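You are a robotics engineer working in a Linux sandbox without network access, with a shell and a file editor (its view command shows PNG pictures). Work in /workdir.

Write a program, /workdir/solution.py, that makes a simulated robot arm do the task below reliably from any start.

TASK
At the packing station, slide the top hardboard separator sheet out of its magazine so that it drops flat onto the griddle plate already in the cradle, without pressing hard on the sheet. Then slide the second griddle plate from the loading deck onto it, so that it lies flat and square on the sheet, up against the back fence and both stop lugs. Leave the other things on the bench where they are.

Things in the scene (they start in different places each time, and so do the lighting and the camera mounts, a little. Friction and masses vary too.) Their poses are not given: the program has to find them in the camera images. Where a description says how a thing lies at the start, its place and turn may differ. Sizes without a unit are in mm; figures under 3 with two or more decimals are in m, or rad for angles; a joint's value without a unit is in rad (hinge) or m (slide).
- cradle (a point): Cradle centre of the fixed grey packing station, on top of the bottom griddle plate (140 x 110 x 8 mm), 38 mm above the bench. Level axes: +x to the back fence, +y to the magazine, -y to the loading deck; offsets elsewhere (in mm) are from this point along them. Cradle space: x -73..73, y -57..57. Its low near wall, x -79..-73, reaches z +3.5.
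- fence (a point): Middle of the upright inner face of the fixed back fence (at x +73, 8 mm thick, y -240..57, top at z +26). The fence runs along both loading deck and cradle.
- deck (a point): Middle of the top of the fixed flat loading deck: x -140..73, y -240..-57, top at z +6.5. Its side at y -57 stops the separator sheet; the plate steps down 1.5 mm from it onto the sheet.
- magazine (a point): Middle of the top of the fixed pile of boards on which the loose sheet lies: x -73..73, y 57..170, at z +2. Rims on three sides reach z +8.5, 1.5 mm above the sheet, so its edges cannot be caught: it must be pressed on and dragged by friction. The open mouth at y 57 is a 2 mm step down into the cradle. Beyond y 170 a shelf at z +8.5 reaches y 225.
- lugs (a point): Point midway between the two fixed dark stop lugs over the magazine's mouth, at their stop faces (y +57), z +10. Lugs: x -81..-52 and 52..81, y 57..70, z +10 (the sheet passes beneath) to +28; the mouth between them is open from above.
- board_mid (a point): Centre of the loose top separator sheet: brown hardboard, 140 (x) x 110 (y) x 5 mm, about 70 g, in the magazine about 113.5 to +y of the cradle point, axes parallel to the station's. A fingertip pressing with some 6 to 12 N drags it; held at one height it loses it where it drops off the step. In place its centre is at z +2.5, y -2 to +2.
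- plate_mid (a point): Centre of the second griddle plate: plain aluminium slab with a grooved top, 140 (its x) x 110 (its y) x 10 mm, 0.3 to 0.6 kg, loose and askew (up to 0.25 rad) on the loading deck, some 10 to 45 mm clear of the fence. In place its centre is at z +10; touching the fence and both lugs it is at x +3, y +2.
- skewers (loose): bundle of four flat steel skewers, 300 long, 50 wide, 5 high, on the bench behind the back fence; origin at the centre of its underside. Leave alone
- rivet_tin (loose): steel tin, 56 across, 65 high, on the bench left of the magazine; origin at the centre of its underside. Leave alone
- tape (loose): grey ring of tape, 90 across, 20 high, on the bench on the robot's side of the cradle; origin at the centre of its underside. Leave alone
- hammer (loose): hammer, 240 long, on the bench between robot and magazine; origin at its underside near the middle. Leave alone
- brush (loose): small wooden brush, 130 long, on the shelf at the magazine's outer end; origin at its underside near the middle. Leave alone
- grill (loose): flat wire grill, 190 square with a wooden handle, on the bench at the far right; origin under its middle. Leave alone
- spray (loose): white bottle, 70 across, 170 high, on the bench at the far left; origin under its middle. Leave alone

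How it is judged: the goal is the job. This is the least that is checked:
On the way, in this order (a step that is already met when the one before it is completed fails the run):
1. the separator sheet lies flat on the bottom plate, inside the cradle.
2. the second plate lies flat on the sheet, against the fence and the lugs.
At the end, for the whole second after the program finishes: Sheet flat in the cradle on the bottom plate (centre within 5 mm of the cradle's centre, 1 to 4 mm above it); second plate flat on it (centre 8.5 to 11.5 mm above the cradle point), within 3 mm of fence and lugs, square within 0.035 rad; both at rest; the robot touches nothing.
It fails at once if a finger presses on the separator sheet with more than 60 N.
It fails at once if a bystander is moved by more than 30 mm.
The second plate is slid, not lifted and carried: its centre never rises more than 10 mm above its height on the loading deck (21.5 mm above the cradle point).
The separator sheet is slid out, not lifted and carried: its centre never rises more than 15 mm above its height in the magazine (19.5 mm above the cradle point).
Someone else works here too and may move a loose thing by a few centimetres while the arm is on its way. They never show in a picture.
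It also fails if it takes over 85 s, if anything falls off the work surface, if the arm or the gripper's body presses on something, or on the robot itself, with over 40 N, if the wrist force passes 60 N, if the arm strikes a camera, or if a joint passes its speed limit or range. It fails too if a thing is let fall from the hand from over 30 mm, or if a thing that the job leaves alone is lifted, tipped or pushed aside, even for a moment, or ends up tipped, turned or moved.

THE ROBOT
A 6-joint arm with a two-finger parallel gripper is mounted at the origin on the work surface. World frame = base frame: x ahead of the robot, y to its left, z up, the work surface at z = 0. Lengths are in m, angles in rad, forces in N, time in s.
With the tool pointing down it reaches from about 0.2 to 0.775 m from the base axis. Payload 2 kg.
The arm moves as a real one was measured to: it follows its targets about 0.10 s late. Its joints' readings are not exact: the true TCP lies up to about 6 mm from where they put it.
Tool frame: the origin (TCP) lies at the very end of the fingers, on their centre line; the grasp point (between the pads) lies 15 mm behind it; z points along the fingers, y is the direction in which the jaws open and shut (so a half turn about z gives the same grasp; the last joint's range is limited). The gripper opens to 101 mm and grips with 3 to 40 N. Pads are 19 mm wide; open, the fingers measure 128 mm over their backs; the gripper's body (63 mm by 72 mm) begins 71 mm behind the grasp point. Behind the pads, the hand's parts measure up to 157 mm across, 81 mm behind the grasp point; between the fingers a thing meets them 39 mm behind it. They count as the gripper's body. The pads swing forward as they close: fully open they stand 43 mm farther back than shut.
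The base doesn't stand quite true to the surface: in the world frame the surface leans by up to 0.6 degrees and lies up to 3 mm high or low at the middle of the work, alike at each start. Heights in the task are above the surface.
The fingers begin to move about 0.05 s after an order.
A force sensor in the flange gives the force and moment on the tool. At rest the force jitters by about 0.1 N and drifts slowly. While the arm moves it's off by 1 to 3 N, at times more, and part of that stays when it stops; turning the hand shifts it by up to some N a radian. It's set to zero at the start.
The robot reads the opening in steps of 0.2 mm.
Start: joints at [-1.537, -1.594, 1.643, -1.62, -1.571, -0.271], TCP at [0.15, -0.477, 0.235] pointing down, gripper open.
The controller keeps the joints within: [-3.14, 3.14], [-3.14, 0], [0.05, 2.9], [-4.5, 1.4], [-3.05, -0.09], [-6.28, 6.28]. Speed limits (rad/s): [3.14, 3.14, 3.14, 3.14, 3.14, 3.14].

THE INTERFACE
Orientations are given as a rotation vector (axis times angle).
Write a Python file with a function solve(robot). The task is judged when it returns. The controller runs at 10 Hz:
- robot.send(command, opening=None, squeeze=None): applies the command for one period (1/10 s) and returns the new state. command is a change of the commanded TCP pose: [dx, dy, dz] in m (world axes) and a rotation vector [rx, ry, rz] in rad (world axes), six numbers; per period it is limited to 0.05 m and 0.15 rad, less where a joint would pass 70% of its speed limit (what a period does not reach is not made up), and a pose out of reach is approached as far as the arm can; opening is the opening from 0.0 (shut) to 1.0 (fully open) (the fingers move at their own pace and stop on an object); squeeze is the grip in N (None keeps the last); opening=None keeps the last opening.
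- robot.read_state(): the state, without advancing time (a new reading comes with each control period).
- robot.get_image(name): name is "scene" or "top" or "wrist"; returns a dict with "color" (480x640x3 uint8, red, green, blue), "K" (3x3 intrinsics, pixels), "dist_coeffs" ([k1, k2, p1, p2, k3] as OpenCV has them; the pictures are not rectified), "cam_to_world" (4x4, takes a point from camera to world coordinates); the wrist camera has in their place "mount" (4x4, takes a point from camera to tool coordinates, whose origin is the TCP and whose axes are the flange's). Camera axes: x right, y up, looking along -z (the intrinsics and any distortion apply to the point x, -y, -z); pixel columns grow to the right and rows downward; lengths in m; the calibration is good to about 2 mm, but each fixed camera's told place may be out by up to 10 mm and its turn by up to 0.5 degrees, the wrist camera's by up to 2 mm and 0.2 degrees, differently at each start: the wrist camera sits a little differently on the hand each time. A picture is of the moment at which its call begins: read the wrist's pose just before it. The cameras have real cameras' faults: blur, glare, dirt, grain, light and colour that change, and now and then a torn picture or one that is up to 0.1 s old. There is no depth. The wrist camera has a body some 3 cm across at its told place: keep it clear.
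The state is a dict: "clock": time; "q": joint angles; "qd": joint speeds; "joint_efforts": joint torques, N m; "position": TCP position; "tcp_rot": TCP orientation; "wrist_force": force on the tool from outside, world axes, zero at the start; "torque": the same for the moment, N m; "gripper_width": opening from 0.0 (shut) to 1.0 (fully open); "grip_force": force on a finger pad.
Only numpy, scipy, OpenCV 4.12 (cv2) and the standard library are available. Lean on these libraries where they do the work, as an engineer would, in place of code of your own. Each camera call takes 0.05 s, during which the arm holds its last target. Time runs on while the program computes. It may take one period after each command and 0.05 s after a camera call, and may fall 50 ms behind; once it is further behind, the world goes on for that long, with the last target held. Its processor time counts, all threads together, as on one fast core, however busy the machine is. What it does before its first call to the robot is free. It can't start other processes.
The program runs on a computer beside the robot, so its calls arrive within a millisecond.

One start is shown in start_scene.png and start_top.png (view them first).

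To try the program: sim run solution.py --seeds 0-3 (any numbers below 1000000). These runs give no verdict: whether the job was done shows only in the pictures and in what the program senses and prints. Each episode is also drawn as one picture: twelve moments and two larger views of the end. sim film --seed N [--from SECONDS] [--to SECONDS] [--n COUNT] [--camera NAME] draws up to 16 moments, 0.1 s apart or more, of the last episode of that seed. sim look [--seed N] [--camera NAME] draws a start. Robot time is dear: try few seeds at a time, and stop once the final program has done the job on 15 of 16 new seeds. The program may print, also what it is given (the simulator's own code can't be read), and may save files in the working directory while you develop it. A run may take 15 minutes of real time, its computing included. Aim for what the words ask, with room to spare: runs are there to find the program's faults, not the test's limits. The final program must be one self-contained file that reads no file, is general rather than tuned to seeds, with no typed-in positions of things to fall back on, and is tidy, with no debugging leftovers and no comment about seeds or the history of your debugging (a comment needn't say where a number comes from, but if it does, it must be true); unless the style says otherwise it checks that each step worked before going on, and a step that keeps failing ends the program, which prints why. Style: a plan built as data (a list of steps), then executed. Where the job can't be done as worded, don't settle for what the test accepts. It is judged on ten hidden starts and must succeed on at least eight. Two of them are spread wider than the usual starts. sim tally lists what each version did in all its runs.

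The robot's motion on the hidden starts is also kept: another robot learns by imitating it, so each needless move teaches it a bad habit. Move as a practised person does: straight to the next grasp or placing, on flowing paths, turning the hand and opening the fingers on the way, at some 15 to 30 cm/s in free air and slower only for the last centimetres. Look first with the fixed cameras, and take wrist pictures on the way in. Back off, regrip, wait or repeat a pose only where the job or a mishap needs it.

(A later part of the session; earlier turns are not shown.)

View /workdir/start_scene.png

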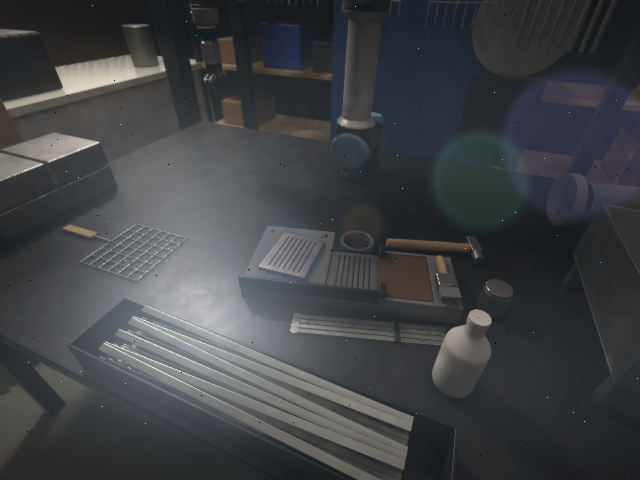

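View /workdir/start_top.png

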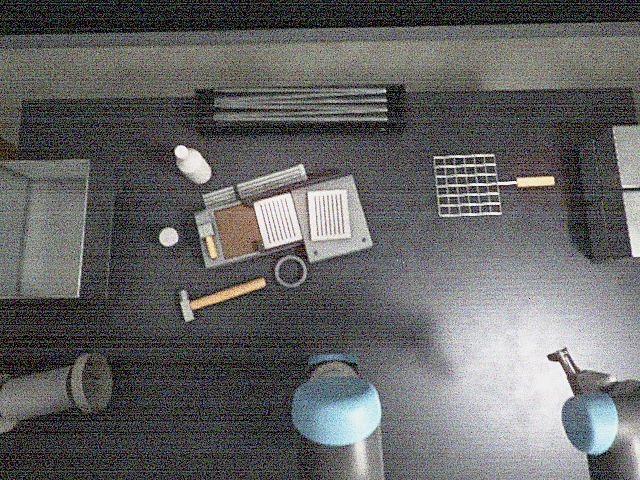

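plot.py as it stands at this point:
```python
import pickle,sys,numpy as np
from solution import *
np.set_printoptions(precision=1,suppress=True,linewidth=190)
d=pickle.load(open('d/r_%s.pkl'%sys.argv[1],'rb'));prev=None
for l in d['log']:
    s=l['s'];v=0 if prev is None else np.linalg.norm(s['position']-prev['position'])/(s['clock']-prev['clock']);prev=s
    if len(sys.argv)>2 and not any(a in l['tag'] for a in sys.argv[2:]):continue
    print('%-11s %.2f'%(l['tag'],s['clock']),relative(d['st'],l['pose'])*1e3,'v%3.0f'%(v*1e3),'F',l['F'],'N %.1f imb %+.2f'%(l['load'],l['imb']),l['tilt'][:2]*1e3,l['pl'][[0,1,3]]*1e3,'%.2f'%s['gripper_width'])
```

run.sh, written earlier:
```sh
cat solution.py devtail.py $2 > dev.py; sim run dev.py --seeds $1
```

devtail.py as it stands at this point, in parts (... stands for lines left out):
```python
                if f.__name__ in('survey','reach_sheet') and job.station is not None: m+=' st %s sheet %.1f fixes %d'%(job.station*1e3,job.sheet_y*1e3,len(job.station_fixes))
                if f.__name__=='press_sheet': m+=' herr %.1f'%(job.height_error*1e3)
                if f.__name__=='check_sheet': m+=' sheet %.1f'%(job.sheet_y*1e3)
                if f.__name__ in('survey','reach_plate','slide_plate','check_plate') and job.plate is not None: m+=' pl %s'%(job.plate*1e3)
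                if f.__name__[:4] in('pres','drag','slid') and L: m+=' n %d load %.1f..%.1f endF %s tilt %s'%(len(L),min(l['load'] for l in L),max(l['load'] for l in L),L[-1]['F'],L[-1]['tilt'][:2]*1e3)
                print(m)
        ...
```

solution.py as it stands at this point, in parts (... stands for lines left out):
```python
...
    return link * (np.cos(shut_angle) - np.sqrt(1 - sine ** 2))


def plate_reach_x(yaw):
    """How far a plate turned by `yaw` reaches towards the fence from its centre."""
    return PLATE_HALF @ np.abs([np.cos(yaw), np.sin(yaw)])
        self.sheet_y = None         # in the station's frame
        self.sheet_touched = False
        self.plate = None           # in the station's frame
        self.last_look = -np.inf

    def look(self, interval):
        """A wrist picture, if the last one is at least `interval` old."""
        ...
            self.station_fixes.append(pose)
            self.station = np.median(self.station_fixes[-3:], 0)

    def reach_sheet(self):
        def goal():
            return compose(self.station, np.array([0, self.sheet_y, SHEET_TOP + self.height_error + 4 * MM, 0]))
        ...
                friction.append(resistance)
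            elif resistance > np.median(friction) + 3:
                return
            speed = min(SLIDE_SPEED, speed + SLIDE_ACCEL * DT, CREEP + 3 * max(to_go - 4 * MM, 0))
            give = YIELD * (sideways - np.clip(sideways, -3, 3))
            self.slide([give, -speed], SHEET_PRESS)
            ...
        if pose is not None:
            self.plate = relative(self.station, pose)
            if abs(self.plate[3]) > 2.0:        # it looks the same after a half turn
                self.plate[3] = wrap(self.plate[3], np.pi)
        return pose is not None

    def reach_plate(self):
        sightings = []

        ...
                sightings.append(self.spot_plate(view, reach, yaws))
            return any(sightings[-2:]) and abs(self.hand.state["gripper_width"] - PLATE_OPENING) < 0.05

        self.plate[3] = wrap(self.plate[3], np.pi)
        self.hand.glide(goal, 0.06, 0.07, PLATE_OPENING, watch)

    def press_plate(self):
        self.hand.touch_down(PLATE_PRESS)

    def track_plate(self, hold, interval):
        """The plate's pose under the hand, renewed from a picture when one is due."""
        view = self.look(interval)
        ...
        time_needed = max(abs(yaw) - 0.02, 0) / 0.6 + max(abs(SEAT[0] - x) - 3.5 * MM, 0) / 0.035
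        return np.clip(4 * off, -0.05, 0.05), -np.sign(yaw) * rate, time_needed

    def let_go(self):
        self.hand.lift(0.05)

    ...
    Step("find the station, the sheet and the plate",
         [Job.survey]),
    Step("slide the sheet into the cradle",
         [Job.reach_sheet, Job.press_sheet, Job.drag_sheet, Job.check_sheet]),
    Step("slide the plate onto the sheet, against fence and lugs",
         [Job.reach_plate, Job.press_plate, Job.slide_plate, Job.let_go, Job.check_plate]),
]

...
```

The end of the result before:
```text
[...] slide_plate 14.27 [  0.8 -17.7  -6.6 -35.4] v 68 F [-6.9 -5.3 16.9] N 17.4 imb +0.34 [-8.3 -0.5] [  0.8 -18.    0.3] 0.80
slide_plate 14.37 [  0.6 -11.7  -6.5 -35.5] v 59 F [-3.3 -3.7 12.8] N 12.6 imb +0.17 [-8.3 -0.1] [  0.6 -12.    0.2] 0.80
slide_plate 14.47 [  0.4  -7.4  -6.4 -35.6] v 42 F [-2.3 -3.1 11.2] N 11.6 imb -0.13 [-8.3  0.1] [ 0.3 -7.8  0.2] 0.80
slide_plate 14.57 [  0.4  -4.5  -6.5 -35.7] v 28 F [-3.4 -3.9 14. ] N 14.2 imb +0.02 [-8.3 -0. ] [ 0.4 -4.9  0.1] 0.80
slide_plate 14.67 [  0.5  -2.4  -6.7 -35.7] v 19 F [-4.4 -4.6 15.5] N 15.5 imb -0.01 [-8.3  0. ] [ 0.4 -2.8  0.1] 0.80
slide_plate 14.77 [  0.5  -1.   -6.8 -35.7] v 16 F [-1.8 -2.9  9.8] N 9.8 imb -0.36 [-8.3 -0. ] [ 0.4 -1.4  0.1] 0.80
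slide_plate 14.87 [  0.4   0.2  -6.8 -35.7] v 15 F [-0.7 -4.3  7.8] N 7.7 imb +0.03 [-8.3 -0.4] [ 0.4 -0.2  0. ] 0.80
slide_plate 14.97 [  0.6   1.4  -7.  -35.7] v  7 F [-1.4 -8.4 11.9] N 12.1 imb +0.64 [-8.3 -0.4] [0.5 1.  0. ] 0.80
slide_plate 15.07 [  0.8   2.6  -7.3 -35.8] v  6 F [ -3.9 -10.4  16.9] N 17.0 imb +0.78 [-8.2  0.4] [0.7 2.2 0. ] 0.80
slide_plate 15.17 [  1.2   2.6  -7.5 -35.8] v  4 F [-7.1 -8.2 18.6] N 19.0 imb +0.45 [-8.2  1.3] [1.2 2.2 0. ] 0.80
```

```bash
cd /workdir; python3 - <<'E'
s=open('solution.py').read()
def rep(a,b):
    global s
    assert s.count(a)==1,a
    s=s.replace(a,b)
a=s.index("    def track_plate(self");b=s.index("    def let_go")
s=s[:a]+'''    def held_plate(self, interval):
        """The plate's pose in the station's frame, once the hand has caught up with its target.

        Where it lies under the fingers is renewed from a picture every `interval`.
        """
        view = self.look(interval)
        if view:
            hand = self.hand.actual_pose()
            guess = compose(hand, self.hold)
            guess[2] = self.station[2] + self.plate[2]
            for yaws in (SAME_YAW, ANY_YAW):
                pose = view.find_plate(guess, 34 * MM, yaws)
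                if pose is not None:
                    self.hold = relative(hand, pose)
                    break
        x, y, _, yaw = relative(self.station, compose(self.hand.pose, self.hold))
        self.plate = np.array([x, y, DECK[2] if y < -30 * MM else SEAT[2], yaw])
        if np.any(np.abs(self.hold[[0, 1, 3]]) > [13 * MM, 25 * MM, 0.4]):
            raise StepFailed("the plate is no longer squarely under the fingers")
        return x, y, yaw

    def line_up_plate(self):
        """Turn the plate square and bring it close to the fence, while already moving it on."""
        self.hold = relative(self.hand.actual_pose(), compose(self.station, self.plate))
        self.velocity, turn_rate = np.zeros(2), 0.0
        unevenness = deque(maxlen=3)
        widest_yaw = np.arctan2(PLATE_HALF[1], PLATE_HALF[0])
        for period in range(100):
            x, y, yaw = self.held_plate(0.4 if period else 0.0)
            time_needed = max(abs(yaw) - 0.02, 0) / 0.6 + max(abs(SEAT[0] - x) - 2.5 * MM, 0) / 0.035
            if time_needed == 0:
                return
            # Keep the swinging corner off the fence, and turn slowly while one finger bears little.
            clearance = 1 * MM + 8 * MM * min(abs(yaw) / 0.4, 1)
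            clear_x = FENCE_X - plate_reach_x(min(abs(yaw), widest_yaw)) - clearance
            unevenness.append(self.hand.imbalance())
            rate = SLIDE_TURN_RATE * np.interp(abs(np.mean(unevenness)), [0.5, 0.85], [1, 0.25])
            if abs(yaw) > widest_yaw:
                rate *= np.interp(FENCE_X - x - plate_reach_x(yaw), [3 * MM, 9 * MM], [0, 1])
            change = np.clip(-4 * yaw, -rate, rate) - turn_rate
            turn_rate += np.clip(change, -SLIDE_TURN_ACCEL * DT, SLIDE_TURN_ACCEL * DT)
            wanted = np.array([np.clip(4 * (clear_x - x), -0.05, 0.05),
                               np.clip((SQUARE_BY_Y - y) / time_needed, 0, SLIDE_SPEED)])
            self.velocity = self.velocity + limited(wanted - self.velocity, SLIDE_ACCEL * DT)
            self.slide(self.velocity, PLATE_PRESS, turn_rate)
        raise StepFailed("the plate would not come square")

    def seat_plate(self):
        """Run the plate along the fence, leaning on it lightly, until the lugs stop it."""
        speed, friction, at_lugs = self.velocity[1], [0.3 * PLATE_PRESS], False
        to_go = SEAT[1] - self.plate[1]
        for _ in range(80):
            x, y, yaw = self.held_plate(0.4 if to_go > 20 * MM else np.inf)
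            from_fence, from_lugs, _ = -self.force()
            to_go, drag = SEAT[1] - y, np.median(friction)
            if speed > 2 * CREEP:
                friction.append(from_lugs)
            at_lugs = at_lugs or to_go < -8 * MM or (to_go < 3 * MM and from_lugs > drag + 4)
            past_fence = x > SEAT[0] + 4 * MM
            if at_lugs and (past_fence or from_fence > drag + 2):
                return
            lean = drag + 6 if at_lugs else 5.0
            sideways = np.clip(2 * YIELD * (lean - from_fence), -6 * MM, 0 if past_fence else 5 * MM)
            speed = 0.0 if at_lugs else approach_speed(speed, to_go)
            self.slide([sideways, speed], PLATE_PRESS, -3 * yaw)
        raise StepFailed("the plate did not reach the lugs")

'''+s[b:]
rep("speed = min(SLIDE_SPEED, speed + SLIDE_ACCEL * DT, CREEP + 3 * max(to_go - 4 * MM, 0))","speed = approach_speed(speed, to_go)")
rep('''def plate_reach_x(yaw):''','''def approach_speed(speed, to_go):
    """The next sliding speed towards a stop, which is met at a creep."""
    return min(SLIDE_SPEED, speed + SLIDE_ACCEL * DT, CREEP + 3 * max(to_go - 4 * MM, 0))


def plate_reach_x(yaw):''')
rep("        self.last_look = -np.inf\n","        self.hold = None            # the plate in the hand's frame, while it is pressed\n        self.velocity = np.zeros(2)  # of the plate, along the station's axes\n        self.last_look = -np.inf\n")
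rep("Job.press_plate, Job.slide_plate, Job.let_go","Job.press_plate, Job.line_up_plate, Job.seat_plate, Job.let_go")
rep("        self.plate[3] = wrap(self.plate[3], np.pi)\n        self.hand.glide","        self.plate[3] = wrap(self.plate[3], np.pi)\n        self.hand.tilt = np.zeros(3)\n        self.hand.glide")
open('solution.py','w').write(s)
t=open('devtail.py').read().replace("'slide_plate'","'line_up_plate','seat_plate'").replace("'slid')","'line','seat')").replace("m+=' n %d","m+=' hold %s'%(job.hold*1e3 if job.hold is not None else '');m+=' n %d")
open('devtail.py','w').write(t)
E
cat > inj1.py <<'E'
def HOOK(job,name):
    if name=='reach_sheet': job.robot.r.send([0,0,0,.009,-.011,0])
    if name=='reach_plate' and not hasattr(job,'x'): job.x=1;job.plate=job.plate+[-.03,.035,0,.2*np.sign(job.plate[3])*-1]
E
sh run.sh 7,9 inj1.py;  python3 plot.py 0.3052 reach_plate line seat
```

```text
seed 7: ran (18.79 s, 0.24 s of it while the program computed)
  peaks (forces smoothed over 0.04 s; joint_speed as a share of its limit): {'wrist_N': 20.27, 'joint_speed': 0.56}
  printed:
    survey       t=0.3 st [572.   -1.2  38.   71.7] sheet 112.5 fixes 0 pl [ -63.  -156.4   16.5 1570.3]
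    reach_sheet  t=4.2 st [576.5   2.5  40.   71.5] sheet 112.5 fixes 6
    press_sheet  t=5.0 herr 0.9 hold  n 8 load 0.0..11.7 endF [-1.7  0.3  9. ] tilt [0. 0.]
    drag_sheet   t=7.5 hold  n 25 load 0.0..10.2 endF [-0.7  7.2  9.9] tilt [0. 0.]
    check_sheet  t=7.5 sheet -1.5
    reach_plate  t=9.8 pl [ -67.1 -157.9   16.5 1564.2]
    press_plate  t=11.0 hold  n 12 load 0.0..14.6 endF [-2.8  3.  14.5] tilt [-7.9 -0.5]
    line_up_plate t=15.3 pl [  0.6 -39.7  16.5   5. ] hold [ -0.7   6.8  20.6 190.7] n 38 load 11.5..17.9 endF [-4.1 -1.7 17.3] tilt [-22.2  11.7]
    seat_plate   t=16.8 pl [ 1.7  3.6 15.   0.1] hold [ -0.8   6.5  20.6 195.5] n 15 load 0.0..17.1 endF [-8.1 -7.7 16.4] tilt [-21.5  17.5]
    let_go       t=17.3
    check_plate  t=17.5 pl [ 2.1  1.1 15.  -7.3]
    Done: the sheet and the plate are in the cradle.
    file 0.2710
seed 9: ran (22.35 s, 0.45 s of it while the program computed)
  peaks (forces smoothed over 0.04 s; joint_speed as a share of its limit): {'wrist_N': 20.89, 'joint_speed': 0.39}
  printed:
    survey       t=0.6 st [629.3  27.   38.  130.5] sheet 111.5 fixes 0 pl [  -12.7  -151.8    16.5 -1464.6]
    reach_sheet  t=4.7 st [626.3  25.   39.6 139.2] sheet 114.0 fixes 6
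    press_sheet  t=5.3 herr 1.2 hold  n 7 load 0.0..8.0 endF [-1.8  0.4  7.9] tilt [0. 0.]
    drag_sheet   t=7.7 hold  n 23 load 0.0..10.1 endF [-0.9  5.9  8.8] tilt [0. 0.]
    check_sheet  t=7.7 sheet -2.5
    reach_plate  t=9.8 pl [  -24.2  -155.1    16.5 -1475.3]
    press_plate  t=11.2 hold  n 13 load 0.0..14.4 endF [-2.6  2.5 14.3] tilt [9.3 2.2]
    line_up_plate t=15.6 pl [  0.6 -39.1  16.5  -9.6] hold [  -2.5  -17.9   20.7 -396.7] n 39 load 11.5..16.5 endF [-2.6 -0.7 15.7] tilt [ 7.9 28.9]
    seat_plate   t=15.7 pl [  0.7 -37.4  16.5 -27.9] hold [  -2.9  -18.6   20.8 -417.9] n 1 load 16.6..16.6 endF [-5.7 -5.1 16.3] tilt [ 7.1 29.1]
    Could not slide the plate onto the sheet, against fence and lugs (try 1 of 3): the plate is no longer squarely under the fingers.
    reach_plate  t=17.3 pl [  2.1 -37.9  16.5   3.1]
    press_plate  t=18.7 hold [  -2.9  -18.6   20.8 -417.9] n 14 load 0.0..15.2 endF [-5.7  2.8 14.4] tilt [-1.4  9.5]
    line_up_plate t=18.9 pl [  0.7 -37.8  16.5 -12.7] hold [ -0.2   0.2  20.4 -38.3] n 2 load 12.4..13.6 endF [-1.6  2.9 12.3] tilt [-1.7 11.9]
    seat_plate   t=20.4 pl [ 2.   2.6 15.  -0.3] hold [ -0.1  -0.6  20.5 -54.5] n 14 load 2.3..17.6 endF [-7.5 -9.4 17.2] tilt [-1.7 12.1]
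    let_go       t=20.9
    check_plate  t=21.1 pl [ 2.2  0.5 15.   1.7]
    Done: the sheet and the plate are in the cradle.
    file 0.3052
seed 7 drawn, picture: /workdir/pics/film_26_7.png
seed 9 drawn, picture: /workdir/pics/film_26_9.png
2 run
reach_plate 7.80 [ 0.  -4.5  5.7 -0. ] v 13 F [-0.1  0.4 -2. ] N 0.0 imb +0.00 [0. 0.] [  -42.7  -116.8 -1264.6] -0.00
reach_plate 7.90 [-0.3 -5.2 13.7 -9.7] v 83 F [ 0.4  0.9 -2. ] N 0.0 imb +0.00 [0. 0.] [  -42.7  -116.8 -1264.6] 0.05
reach_plate 8.00 [ -2.2 -10.1  27.1 -78. ] v133 F [ 0.1  0.5 -0.9] N 0.0 imb +0.00 [0. 0.] [  -42.7  -116.8 -1264.6] 0.18
reach_plate 8.10 [  -5.4  -18.7   37.2 -193.7] v133 F [-0.4 -0.4 -0.5] N 0.0 imb -0.87 [0. 0.] [  -42.7  -116.8 -1264.6] 0.30
reach_plate 8.20 [  -9.2  -28.8   44.1 -328.7] v126 F [ 0.3 -1.2 -1. ] N 0.0 imb +1.00 [0. 0.] [  -42.7  -116.8 -1264.6] 0.43
reach_plate 8.30 [ -13.2  -39.1   48.4 -463.7] v118 F [-0.4 -0.8 -0.1] N 0.0 imb +0.18 [0. 0.] [  -42.7  -116.8 -1264.6] 0.55
reach_plate 8.40 [ -17.1  -49.6   50.7 -598.7] v115 F [-0.9 -0.7 -0.9] N 0.0 imb -0.26 [0. 0.] [  -42.7  -116.8 -1264.6] 0.68
reach_plate 8.55 [ -21.2  -60.3   51.5 -733.7] v 90 F [-1.4 -0.9  0.2] N 0.0 imb -0.02 [0. 0.] [  -26.2  -154.2 -1483.4] 0.80
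reach_plate 8.65 [ -23.4  -75.5   50.6 -891.9] v142 F [-1.8 -0.4 -0.9] N 0.0 imb -0.67 [0. 0.] [  -26.2  -154.2 -1483.4] 0.80
reach_plate 8.80 [  -25.    -92.2    47.9 -1054.3] v126 F [-2.2  0.3  0.4] N 0.0 imb -0.86 [0. 0.] [  -25.3  -154.8 -1481.9] 0.80
reach_plate 8.90 [  -26.   -110.8    42.6 -1220.6] v171 F [-1.  -1.  -0.4] N 0.0 imb +0.83 [0. 0.] [  -25.3  -154.8 -1481.9] 0.80
reach_plate 9.05 [  -25.6  -127.4    36.1 -1347.6] v125 F [-2.7 -1.4 -0.8] N 0.0 imb +1.00 [0. 0.] [  -24.7  -155.  -1476.6] 0.80
reach_plate 9.15 [  -24.5  -140.1    29.1 -1430.6] v117 F [-2.8 -1.5 -0.2] N 0.0 imb +0.99 [0. 0.] [  -24.7  -155.  -1476.6] 0.80
reach_plate 9.30 [  -24.2  -146.4    23.7 -1462.6] v 68 F [-2.9 -1.1  0.1] N 0.0 imb +1.00 [0. 0.] [  -24.3  -155.3 -1477.8] 0.80
reach_plate 9.40 [  -24.3  -151.9    15.  -1474. ] v 83 F [-3.  -1.6 -0.6] N 0.0 imb +1.00 [0. 0.] [  -24.3  -155.3 -1477.8] 0.80
reach_plate 9.55 [  -24.4  -154.1     8.9 -1476.3] v 46 F [-2.6 -1.8 -0.1] N 0.0 imb +1.00 [0. 0.] [  -24.2  -155.1 -1475.3] 0.80
reach_plate 9.65 [  -24.3  -154.8     4.9 -1475.7] v 34 F [-3.1 -1.7 -0.5] N 0.0 imb +1.00 [0. 0.] [  -24.2  -155.1 -1475.3] 0.80
reach_plate 9.75 [  -24.2  -155.      2.3 -1475.5] v 25 F [-3.1 -1.6  0. ] N 0.0 imb +1.00 [0. 0.] [  -24.2  -155.1 -1475.3] 0.80
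reach_plate 9.85 [  -24.2  -155.1     0.7 -1475.4] v 16 F [-2.8 -1.9  0.2] N 0.0 imb +1.00 [0. 0.] [  -24.2  -155.1 -1475.3] 0.80
line_up_plate 11.30 [  -24.2  -155.1    -4.3 -1475.3] v  2 F [ 0.  -2.2 11.6] N 11.5 imb +0.41 [10.4  2.5] [  -24.6  -155.1 -1516.4] 0.80
line_up_plate 11.40 [  -24.3  -152.6    -4.4 -1452.8] v 21 F [ 0.2 -3.1 12.1] N 12.4 imb +0.42 [10.8  2.6] [  -24.7  -152.6 -1493.9] 0.80
line_up_plate 11.50 [  -24.5  -149.1    -4.5 -1405.3] v 33 F [-0.1 -3.  13.3] N 13.4 imb +0.29 [11.2  2.7] [  -24.8  -149.  -1446.4] 0.80
line_up_plate 11.60 [  -24.5  -145.5    -4.6 -1332.8] v 35 F [-0.9 -2.9 14.1] N 14.2 imb +0.21 [11.5  2.8] [  -24.9  -145.6 -1373.9] 0.80
line_up_plate 11.75 [  -24.6  -142.     -4.7 -1242.8] v 26 F [-0.1 -2.2 14.2] N 15.0 imb +0.14 [11.6  2.9] [  -25.   -142.1 -1284.4] 0.80
line_up_plate 11.85 [  -24.6  -138.4    -4.8 -1152.8] v 33 F [-0.6 -2.2 15.6] N 15.7 imb +0.30 [11.7  2.9] [  -25.   -138.6 -1194.4] 0.80
line_up_plate 11.95 [  -24.6  -134.7    -4.8 -1062.8] v 37 F [ 0.1 -1.8 15.6] N 16.2 imb +0.48 [11.9  3.1] [  -25.   -134.9 -1104.4] 0.80
line_up_plate 12.05 [ -24.6 -131.    -4.9 -972.8] v 38 F [-0.5 -2.3 15.9] N 16.3 imb +0.63 [12.3  3.4] [  -25.   -131.2 -1014.4] 0.80
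line_up_plate 12.20 [ -24.6 -127.2   -4.8 -882.8] v 28 F [-0.4 -2.2 15.7] N 16.4 imb +0.63 [12.7  3.9] [ -25.1 -127.4 -924.4] 0.80
line_up_plate 12.30 [ -24.6 -123.3   -4.8 -792.8] v 36 F [-0.3 -1.8 16.3] N 16.3 imb +0.60 [13.1  4.5] [ -25.1 -123.5 -834.4] 0.80
line_up_plate 12.40 [ -24.6 -119.3   -4.8 -706.9] v 40 F [-0.3 -1.5 15.6] N 16.2 imb +0.55 [13.5  5. ] [ -25.  -119.6 -748.5] 0.80
line_up_plate 12.50 [ -24.6 -115.2   -4.8 -629.3] v 41 F [-0.  -1.9 15.2] N 16.0 imb +0.67 [13.8  5.6] [ -25.  -115.5 -670.9] 0.80
line_up_plate 12.65 [ -24.6 -111.    -4.8 -549.6] v 31 F [ 0.7 -2.3 15.1] N 15.7 imb +0.73 [14.1  6.3] [ -25.  -111.9 -600.2] 0.80
line_up_plate 12.75 [ -24.5 -106.8   -4.8 -474.2] v 38 F [ 1.3 -3.1 14. ] N 15.2 imb +0.71 [14.4  7.1] [ -24.9 -107.7 -524.7] 0.80
line_up_plate 12.85 [ -24.2 -102.4   -4.8 -407.7] v 42 F [ 0.6 -3.4 14.8] N 15.5 imb +0.75 [14.6  7.9] [ -24.5 -103.4 -458.2] 0.80
line_up_plate 12.95 [ -23.7  -98.1   -4.8 -351.8] v 43 F [-0.7 -3.3 15.6] N 16.0 imb +0.64 [14.8  8.8] [ -23.9  -99.  -402.3] 0.80
line_up_plate 13.10 [ -22.9  -93.6   -4.9 -303. ] v 32 F [-1.2 -2.6 15.9] N 16.4 imb +0.69 [14.9  9.5] [ -26.  -103.4 -539.5] 0.80
line_up_plate 13.20 [ -22.2  -89.7   -4.9 -250.3] v 37 F [-1.6 -3.  16.2] N 16.4 imb +0.63 [15.  10.4] [ -24.8  -99.7 -486.8] 0.80
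line_up_plate 13.30 [ -21.7  -85.8   -4.8 -197.9] v 41 F [-1.  -2.5 16.1] N 16.2 imb +0.83 [15.  11.1] [ -23.8  -95.8 -434.4] 0.80
line_up_plate 13.40 [ -21.3  -81.7   -4.8 -137. ] v 41 F [-1.4 -2.4 15.2] N 16.0 imb +0.72 [15.  12.1] [ -22.7  -91.9 -373.5] 0.80
line_up_plate 13.55 [-20.5 -77.6  -4.8 -88.2] v 30 F [-0.7 -2.1 15.2] N 15.7 imb +0.86 [15. 13.] [ -22.5  -91.3 -397.3] 0.80
line_up_plate 13.65 [-20.2 -73.6  -4.8 -41.4] v 36 F [-0.3 -2.6 14.6] N 15.4 imb +1.00 [14.9 14. ] [ -21.6  -87.4 -350.6] 0.80
line_up_plate 13.75 [-19.4 -69.6  -4.8 -11.4] v 40 F [-0.7 -3.1 14.1] N 15.0 imb +0.77 [14.7 15.2] [ -20.4  -83.4 -320.5] 0.80
line_up_plate 13.85 [-18.5 -65.6  -4.9  11.1] v 40 F [-0.7 -3.3 13.9] N 14.7 imb +0.58 [14.6 16.1] [ -19.2  -79.4 -298. ] 0.80
line_up_plate 14.00 [-17.7 -61.8  -4.9  33.6] v 29 F [-1.3 -3.2 14.5] N 14.8 imb +0.25 [14.5 16.8] [ -18.2  -75.6 -275.4] 0.80
line_up_plate 14.10 [-16.7 -58.1  -4.9  67.8] v 35 F [-1.3 -2.1 15.3] N 15.4 imb +0.34 [14.4 17.1] [ -16.8  -71.9 -241.2] 0.80
line_up_plate 14.20 [-15.6 -54.4  -5.  127. ] v 40 F [-1.4 -2.3 15.6] N 16.2 imb +0.67 [14.3 17.6] [ -14.8  -68.2 -182. ] 0.80
line_up_plate 14.30 [-13.9 -50.4  -5.  199.8] v 45 F [-1.7 -2.1 15.4] N 16.5 imb +0.92 [14.  18.3] [ -12.1  -64.1 -109.2] 0.80
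line_up_plate 14.45 [-11.3 -45.6  -5.  247.6] v 39 F [-1.4 -3.4 15.7] N 15.9 imb +1.00 [13.6 19.4] [ -8.8 -59.4 -61. ] 0.80
line_up_plate 14.55 [ -8.8 -39.8  -5.  272. ] v 58 F [-0.3 -2.1 14.1] N 14.3 imb +1.00 [13.1 20.5] [ -5.9 -53.5 -36.6] 0.80
line_up_plate 14.65 [ -6.7 -33.5  -5.  286.6] v 65 F [-0.5 -2.8 12.5] N 12.8 imb +1.00 [12.6 21.6] [ -3.6 -47.1 -21.9] 0.80
line_up_plate 14.75 [ -5.1 -27.6  -5.1 295.4] v 56 F [-0.7 -2.4 12. ] N 12.4 imb +1.00 [12.1 22.7] [ -1.9 -41.2 -13.2] 0.80
line_up_plate 14.90 [ -3.7 -24.3  -5.2 300.6] v 24 F [-0.8 -2.2 13.2] N 13.3 imb +1.00 [11.6 23.8] [ -0.5 -40.4 -59.7] 0.80
line_up_plate 15.00 [ -3.8 -23.   -5.3 323.1] v 10 F [-1.4 -0.4 14.7] N 14.7 imb +1.00 [11.1 24.8] [ -0.3 -39.  -37.2] 0.80
line_up_plate 15.10 [ -4.  -23.   -5.4 338. ] v  4 F [-1.6  1.4 14.6] N 15.4 imb +1.00 [10.5 25.9] [ -0.2 -39.  -22.3] 0.80
line_up_plate 15.20 [ -3.8 -23.   -5.4 347. ] v  3 F [-1.9  1.  14.9] N 15.4 imb +1.00 [10. 27.] [  0.1 -38.9 -13.4] 0.80
line_up_plate 15.35 [ -3.4 -23.   -5.5 352.3] v  2 F [ 0.2 -1.1 12.6] N 13.4 imb +1.00 [ 9.4 28. ] [  0.4 -40.6 -44.4] 0.80
line_up_plate 15.45 [ -4.1 -21.6  -5.5 370.1] v  7 F [-0.  -1.3 12.8] N 13.7 imb +1.00 [ 8.7 28.7] [  0.  -39.2 -26.6] 0.80
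line_up_plate 15.55 [ -4.1 -21.6  -5.6 380.7] v  3 F [-2.6 -0.7 15.7] N 16.2 imb +0.96 [ 7.9 28.9] [  0.2 -39.1 -16. ] 0.80
seat_plate  15.65 [ -3.9 -21.6  -5.7 387.1] v  3 F [-5.7 -5.1 16.3] N 16.6 imb +0.84 [ 7.1 29.1] [  0.6 -39.1  -9.6] 0.80
seat_plate  15.80 [ -3.7 -19.1  -5.7 390. ] v 18 F [ 0.6  0.3 -1.5] N 0.0 imb +0.66 [ 7.1 29.1] [  0.7 -37.4 -27.9] 0.80
seat_plate  15.90 [ -3.7 -19.1   2.3 390. ] v 55 F [ 1.  -0.2 -1. ] N 0.0 imb +0.87 [ 7.1 29.1] [  0.7 -37.4 -27.9] 0.80
reach_plate 16.00 [ -3.7 -19.1   6.3 390. ] v 53 F [ 1.   0.4 -1.1] N 0.0 imb +0.99 [0. 0.] [  0.7 -37.4 -27.9] 0.80
reach_plate 16.15 [ -3.7 -19.2  14.3 386.8] v 68 F [ 0.4  0.6 -2.4] N 0.0 imb +0.87 [0. 0.] [  1.5 -37.9   4.1] 0.80
reach_plate 16.25 [ -3.4 -20.3  30.3 358. ] v150 F [ 1.3  0.8 -1.1] N 0.0 imb +1.00 [0. 0.] [  1.5 -37.9   4.1] 0.80
reach_plate 16.40 [ -2.2 -24.7  48.4 251. ] v111 F [ 0.8  1.4 -0.2] N 0.0 imb +1.00 [0. 0.] [  1.8 -38.    0.8] 0.80
reach_plate 16.50 [ -0.4 -30.6  50.5 116.4] v 57 F [0.2 0.1 1.1] N 0.0 imb +0.23 [0. 0.] [  1.8 -38.    0.8] 0.80
reach_plate 16.65 [  1.1 -35.6  35.9  20.8] v 98 F [0.4 0.  0.6] N 0.0 imb +0.45 [0. 0.] [  2.  -38.1   1.3] 0.80
reach_plate 16.75 [  1.7 -37.3  22.2   1.8] v114 F [-0.4  0.2 -0.9] N 0.0 imb -0.49 [0. 0.] [  2.  -38.1   1.3] 0.80
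reach_plate 16.90 [  1.9 -37.8  13.4   1.2] v 63 F [ 0.1 -0.2  0. ] N 0.0 imb +0.02 [0. 0.] [  2.1 -37.9   3.1] 0.80
reach_plate 17.00 [  2.  -37.9   7.8   2.3] v 47 F [-0.5 -0.3 -0.8] N 0.0 imb -0.54 [0. 0.] [  2.1 -37.9   3.1] 0.80
reach_plate 17.10 [  2.  -37.9   4.2   2.8] v 36 F [-0.  -0.1 -0.3] N 0.0 imb -0.06 [0. 0.] [  2.1 -37.9   3.1] 0.80
reach_plate 17.20 [  2.1 -37.9   1.9   2.9] v 23 F [-0.   0.1 -0.3] N 0.0 imb -0.04 [0. 0.] [  2.1 -37.9   3.1] 0.80
reach_plate 17.30 [  2.1 -37.9   0.4   3. ] v 14 F [ 0.  -0.4 -0.2] N 0.0 imb +0.03 [0. 0.] [  2.1 -37.9   3.1] 0.80
line_up_plate 18.85 [  2.1 -37.9  -4.9   3. ] v  1 F [-3.6  3.9 13.4] N 13.6 imb +1.00 [-1.5 10.7] [  1.8 -37.8 -35.2] 0.80
line_up_plate 18.95 [  1.1 -37.9  -4.9  17.1] v  4 F [-1.6  2.9 12.3] N 12.4 imb +0.92 [-1.7 11.9] [  0.9 -37.8 -21.1] 0.80
seat_plate  19.05 [  0.9 -37.9  -5.   25.6] v  4 F [-3.  -2.2 12.2] N 12.1 imb +0.52 [-1.9 13. ] [  0.7 -37.8 -12.7] 0.80
seat_plate  19.15 [  1.2 -35.4  -5.1  29.4] v 21 F [-6.8 -4.7 14. ] N 14.0 imb +0.17 [-2.  13.6] [  0.9 -35.3  -8.9] 0.80
seat_plate  19.30 [  1.3 -30.4  -5.3  32.1] v 38 F [-6.8 -5.3 14.1] N 14.3 imb +0.29 [-2.  13.8] [  1.3 -31.1 -22.5] 0.80
seat_plate  19.40 [  1.2 -22.9  -5.3  38.8] v 69 F [-6.4 -4.5 13.1] N 13.5 imb +0.01 [-2.1 14.1] [  1.2 -23.6 -15.7] 0.80
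seat_plate  19.50 [  1.  -15.3  -5.4  43.5] v 71 F [-5.6 -4.  12.8] N 13.1 imb -0.01 [-2.1 14.1] [  1.  -15.9 -11. ] 0.80
seat_plate  19.60 [ 0.9 -9.9 -5.5 46.8] v 53 F [-6.3 -4.1 13. ] N 13.6 imb -0.20 [-2.1 14.1] [  0.9 -10.5  -7.7] 0.80
seat_plate  19.70 [ 0.9 -6.1 -5.6 49.1] v 36 F [-6.5 -4.3 13.6] N 14.5 imb +0.05 [-2.1 13.9] [ 0.9 -6.8 -5.4] 0.80
seat_plate  19.80 [ 0.8 -3.5 -5.7 50.8] v 25 F [-6.5 -4.2 14.4] N 14.9 imb +0.16 [-2.1 14. ] [ 0.8 -4.1 -3.8] 0.80
seat_plate  19.90 [ 0.7 -1.7 -5.7 51.9] v 19 F [-5.5 -3.8 13.7] N 14.7 imb +0.47 [-2.1 14.2] [ 0.7 -2.3 -2.6] 0.80
seat_plate  20.00 [ 0.6 -0.4 -5.8 52.7] v 17 F [-0.1 -1.2  0.7] N 2.3 imb -0.78 [-2.2 14.7] [ 0.6 -1.  -1.9] 0.80
seat_plate  20.10 [ 0.5  0.8 -5.8 53.2] v  8 F [-2.7 -7.8  8.1] N 8.9 imb -0.79 [-2.  13.8] [ 0.5  0.2 -1.3] 0.80
seat_plate  20.20 [ 0.9  2.  -6.3 53.6] v  6 F [ -2.8 -12.   10.1] N 10.8 imb -0.62 [-1.9 12.9] [ 0.9  1.4 -0.9] 0.80
seat_plate  20.30 [ 1.1  3.2 -6.6 53.9] v  8 F [ -3.5 -10.3  12.7] N 13.5 imb -0.01 [-1.7 12.1] [ 1.   2.6 -0.6] 0.80
seat_plate  20.40 [ 1.6  3.2 -6.8 54.1] v  4 F [-7.5 -9.4 17.2] N 17.6 imb +0.34 [-1.7 12.1] [ 1.5  2.6 -0.4] 0.80
```

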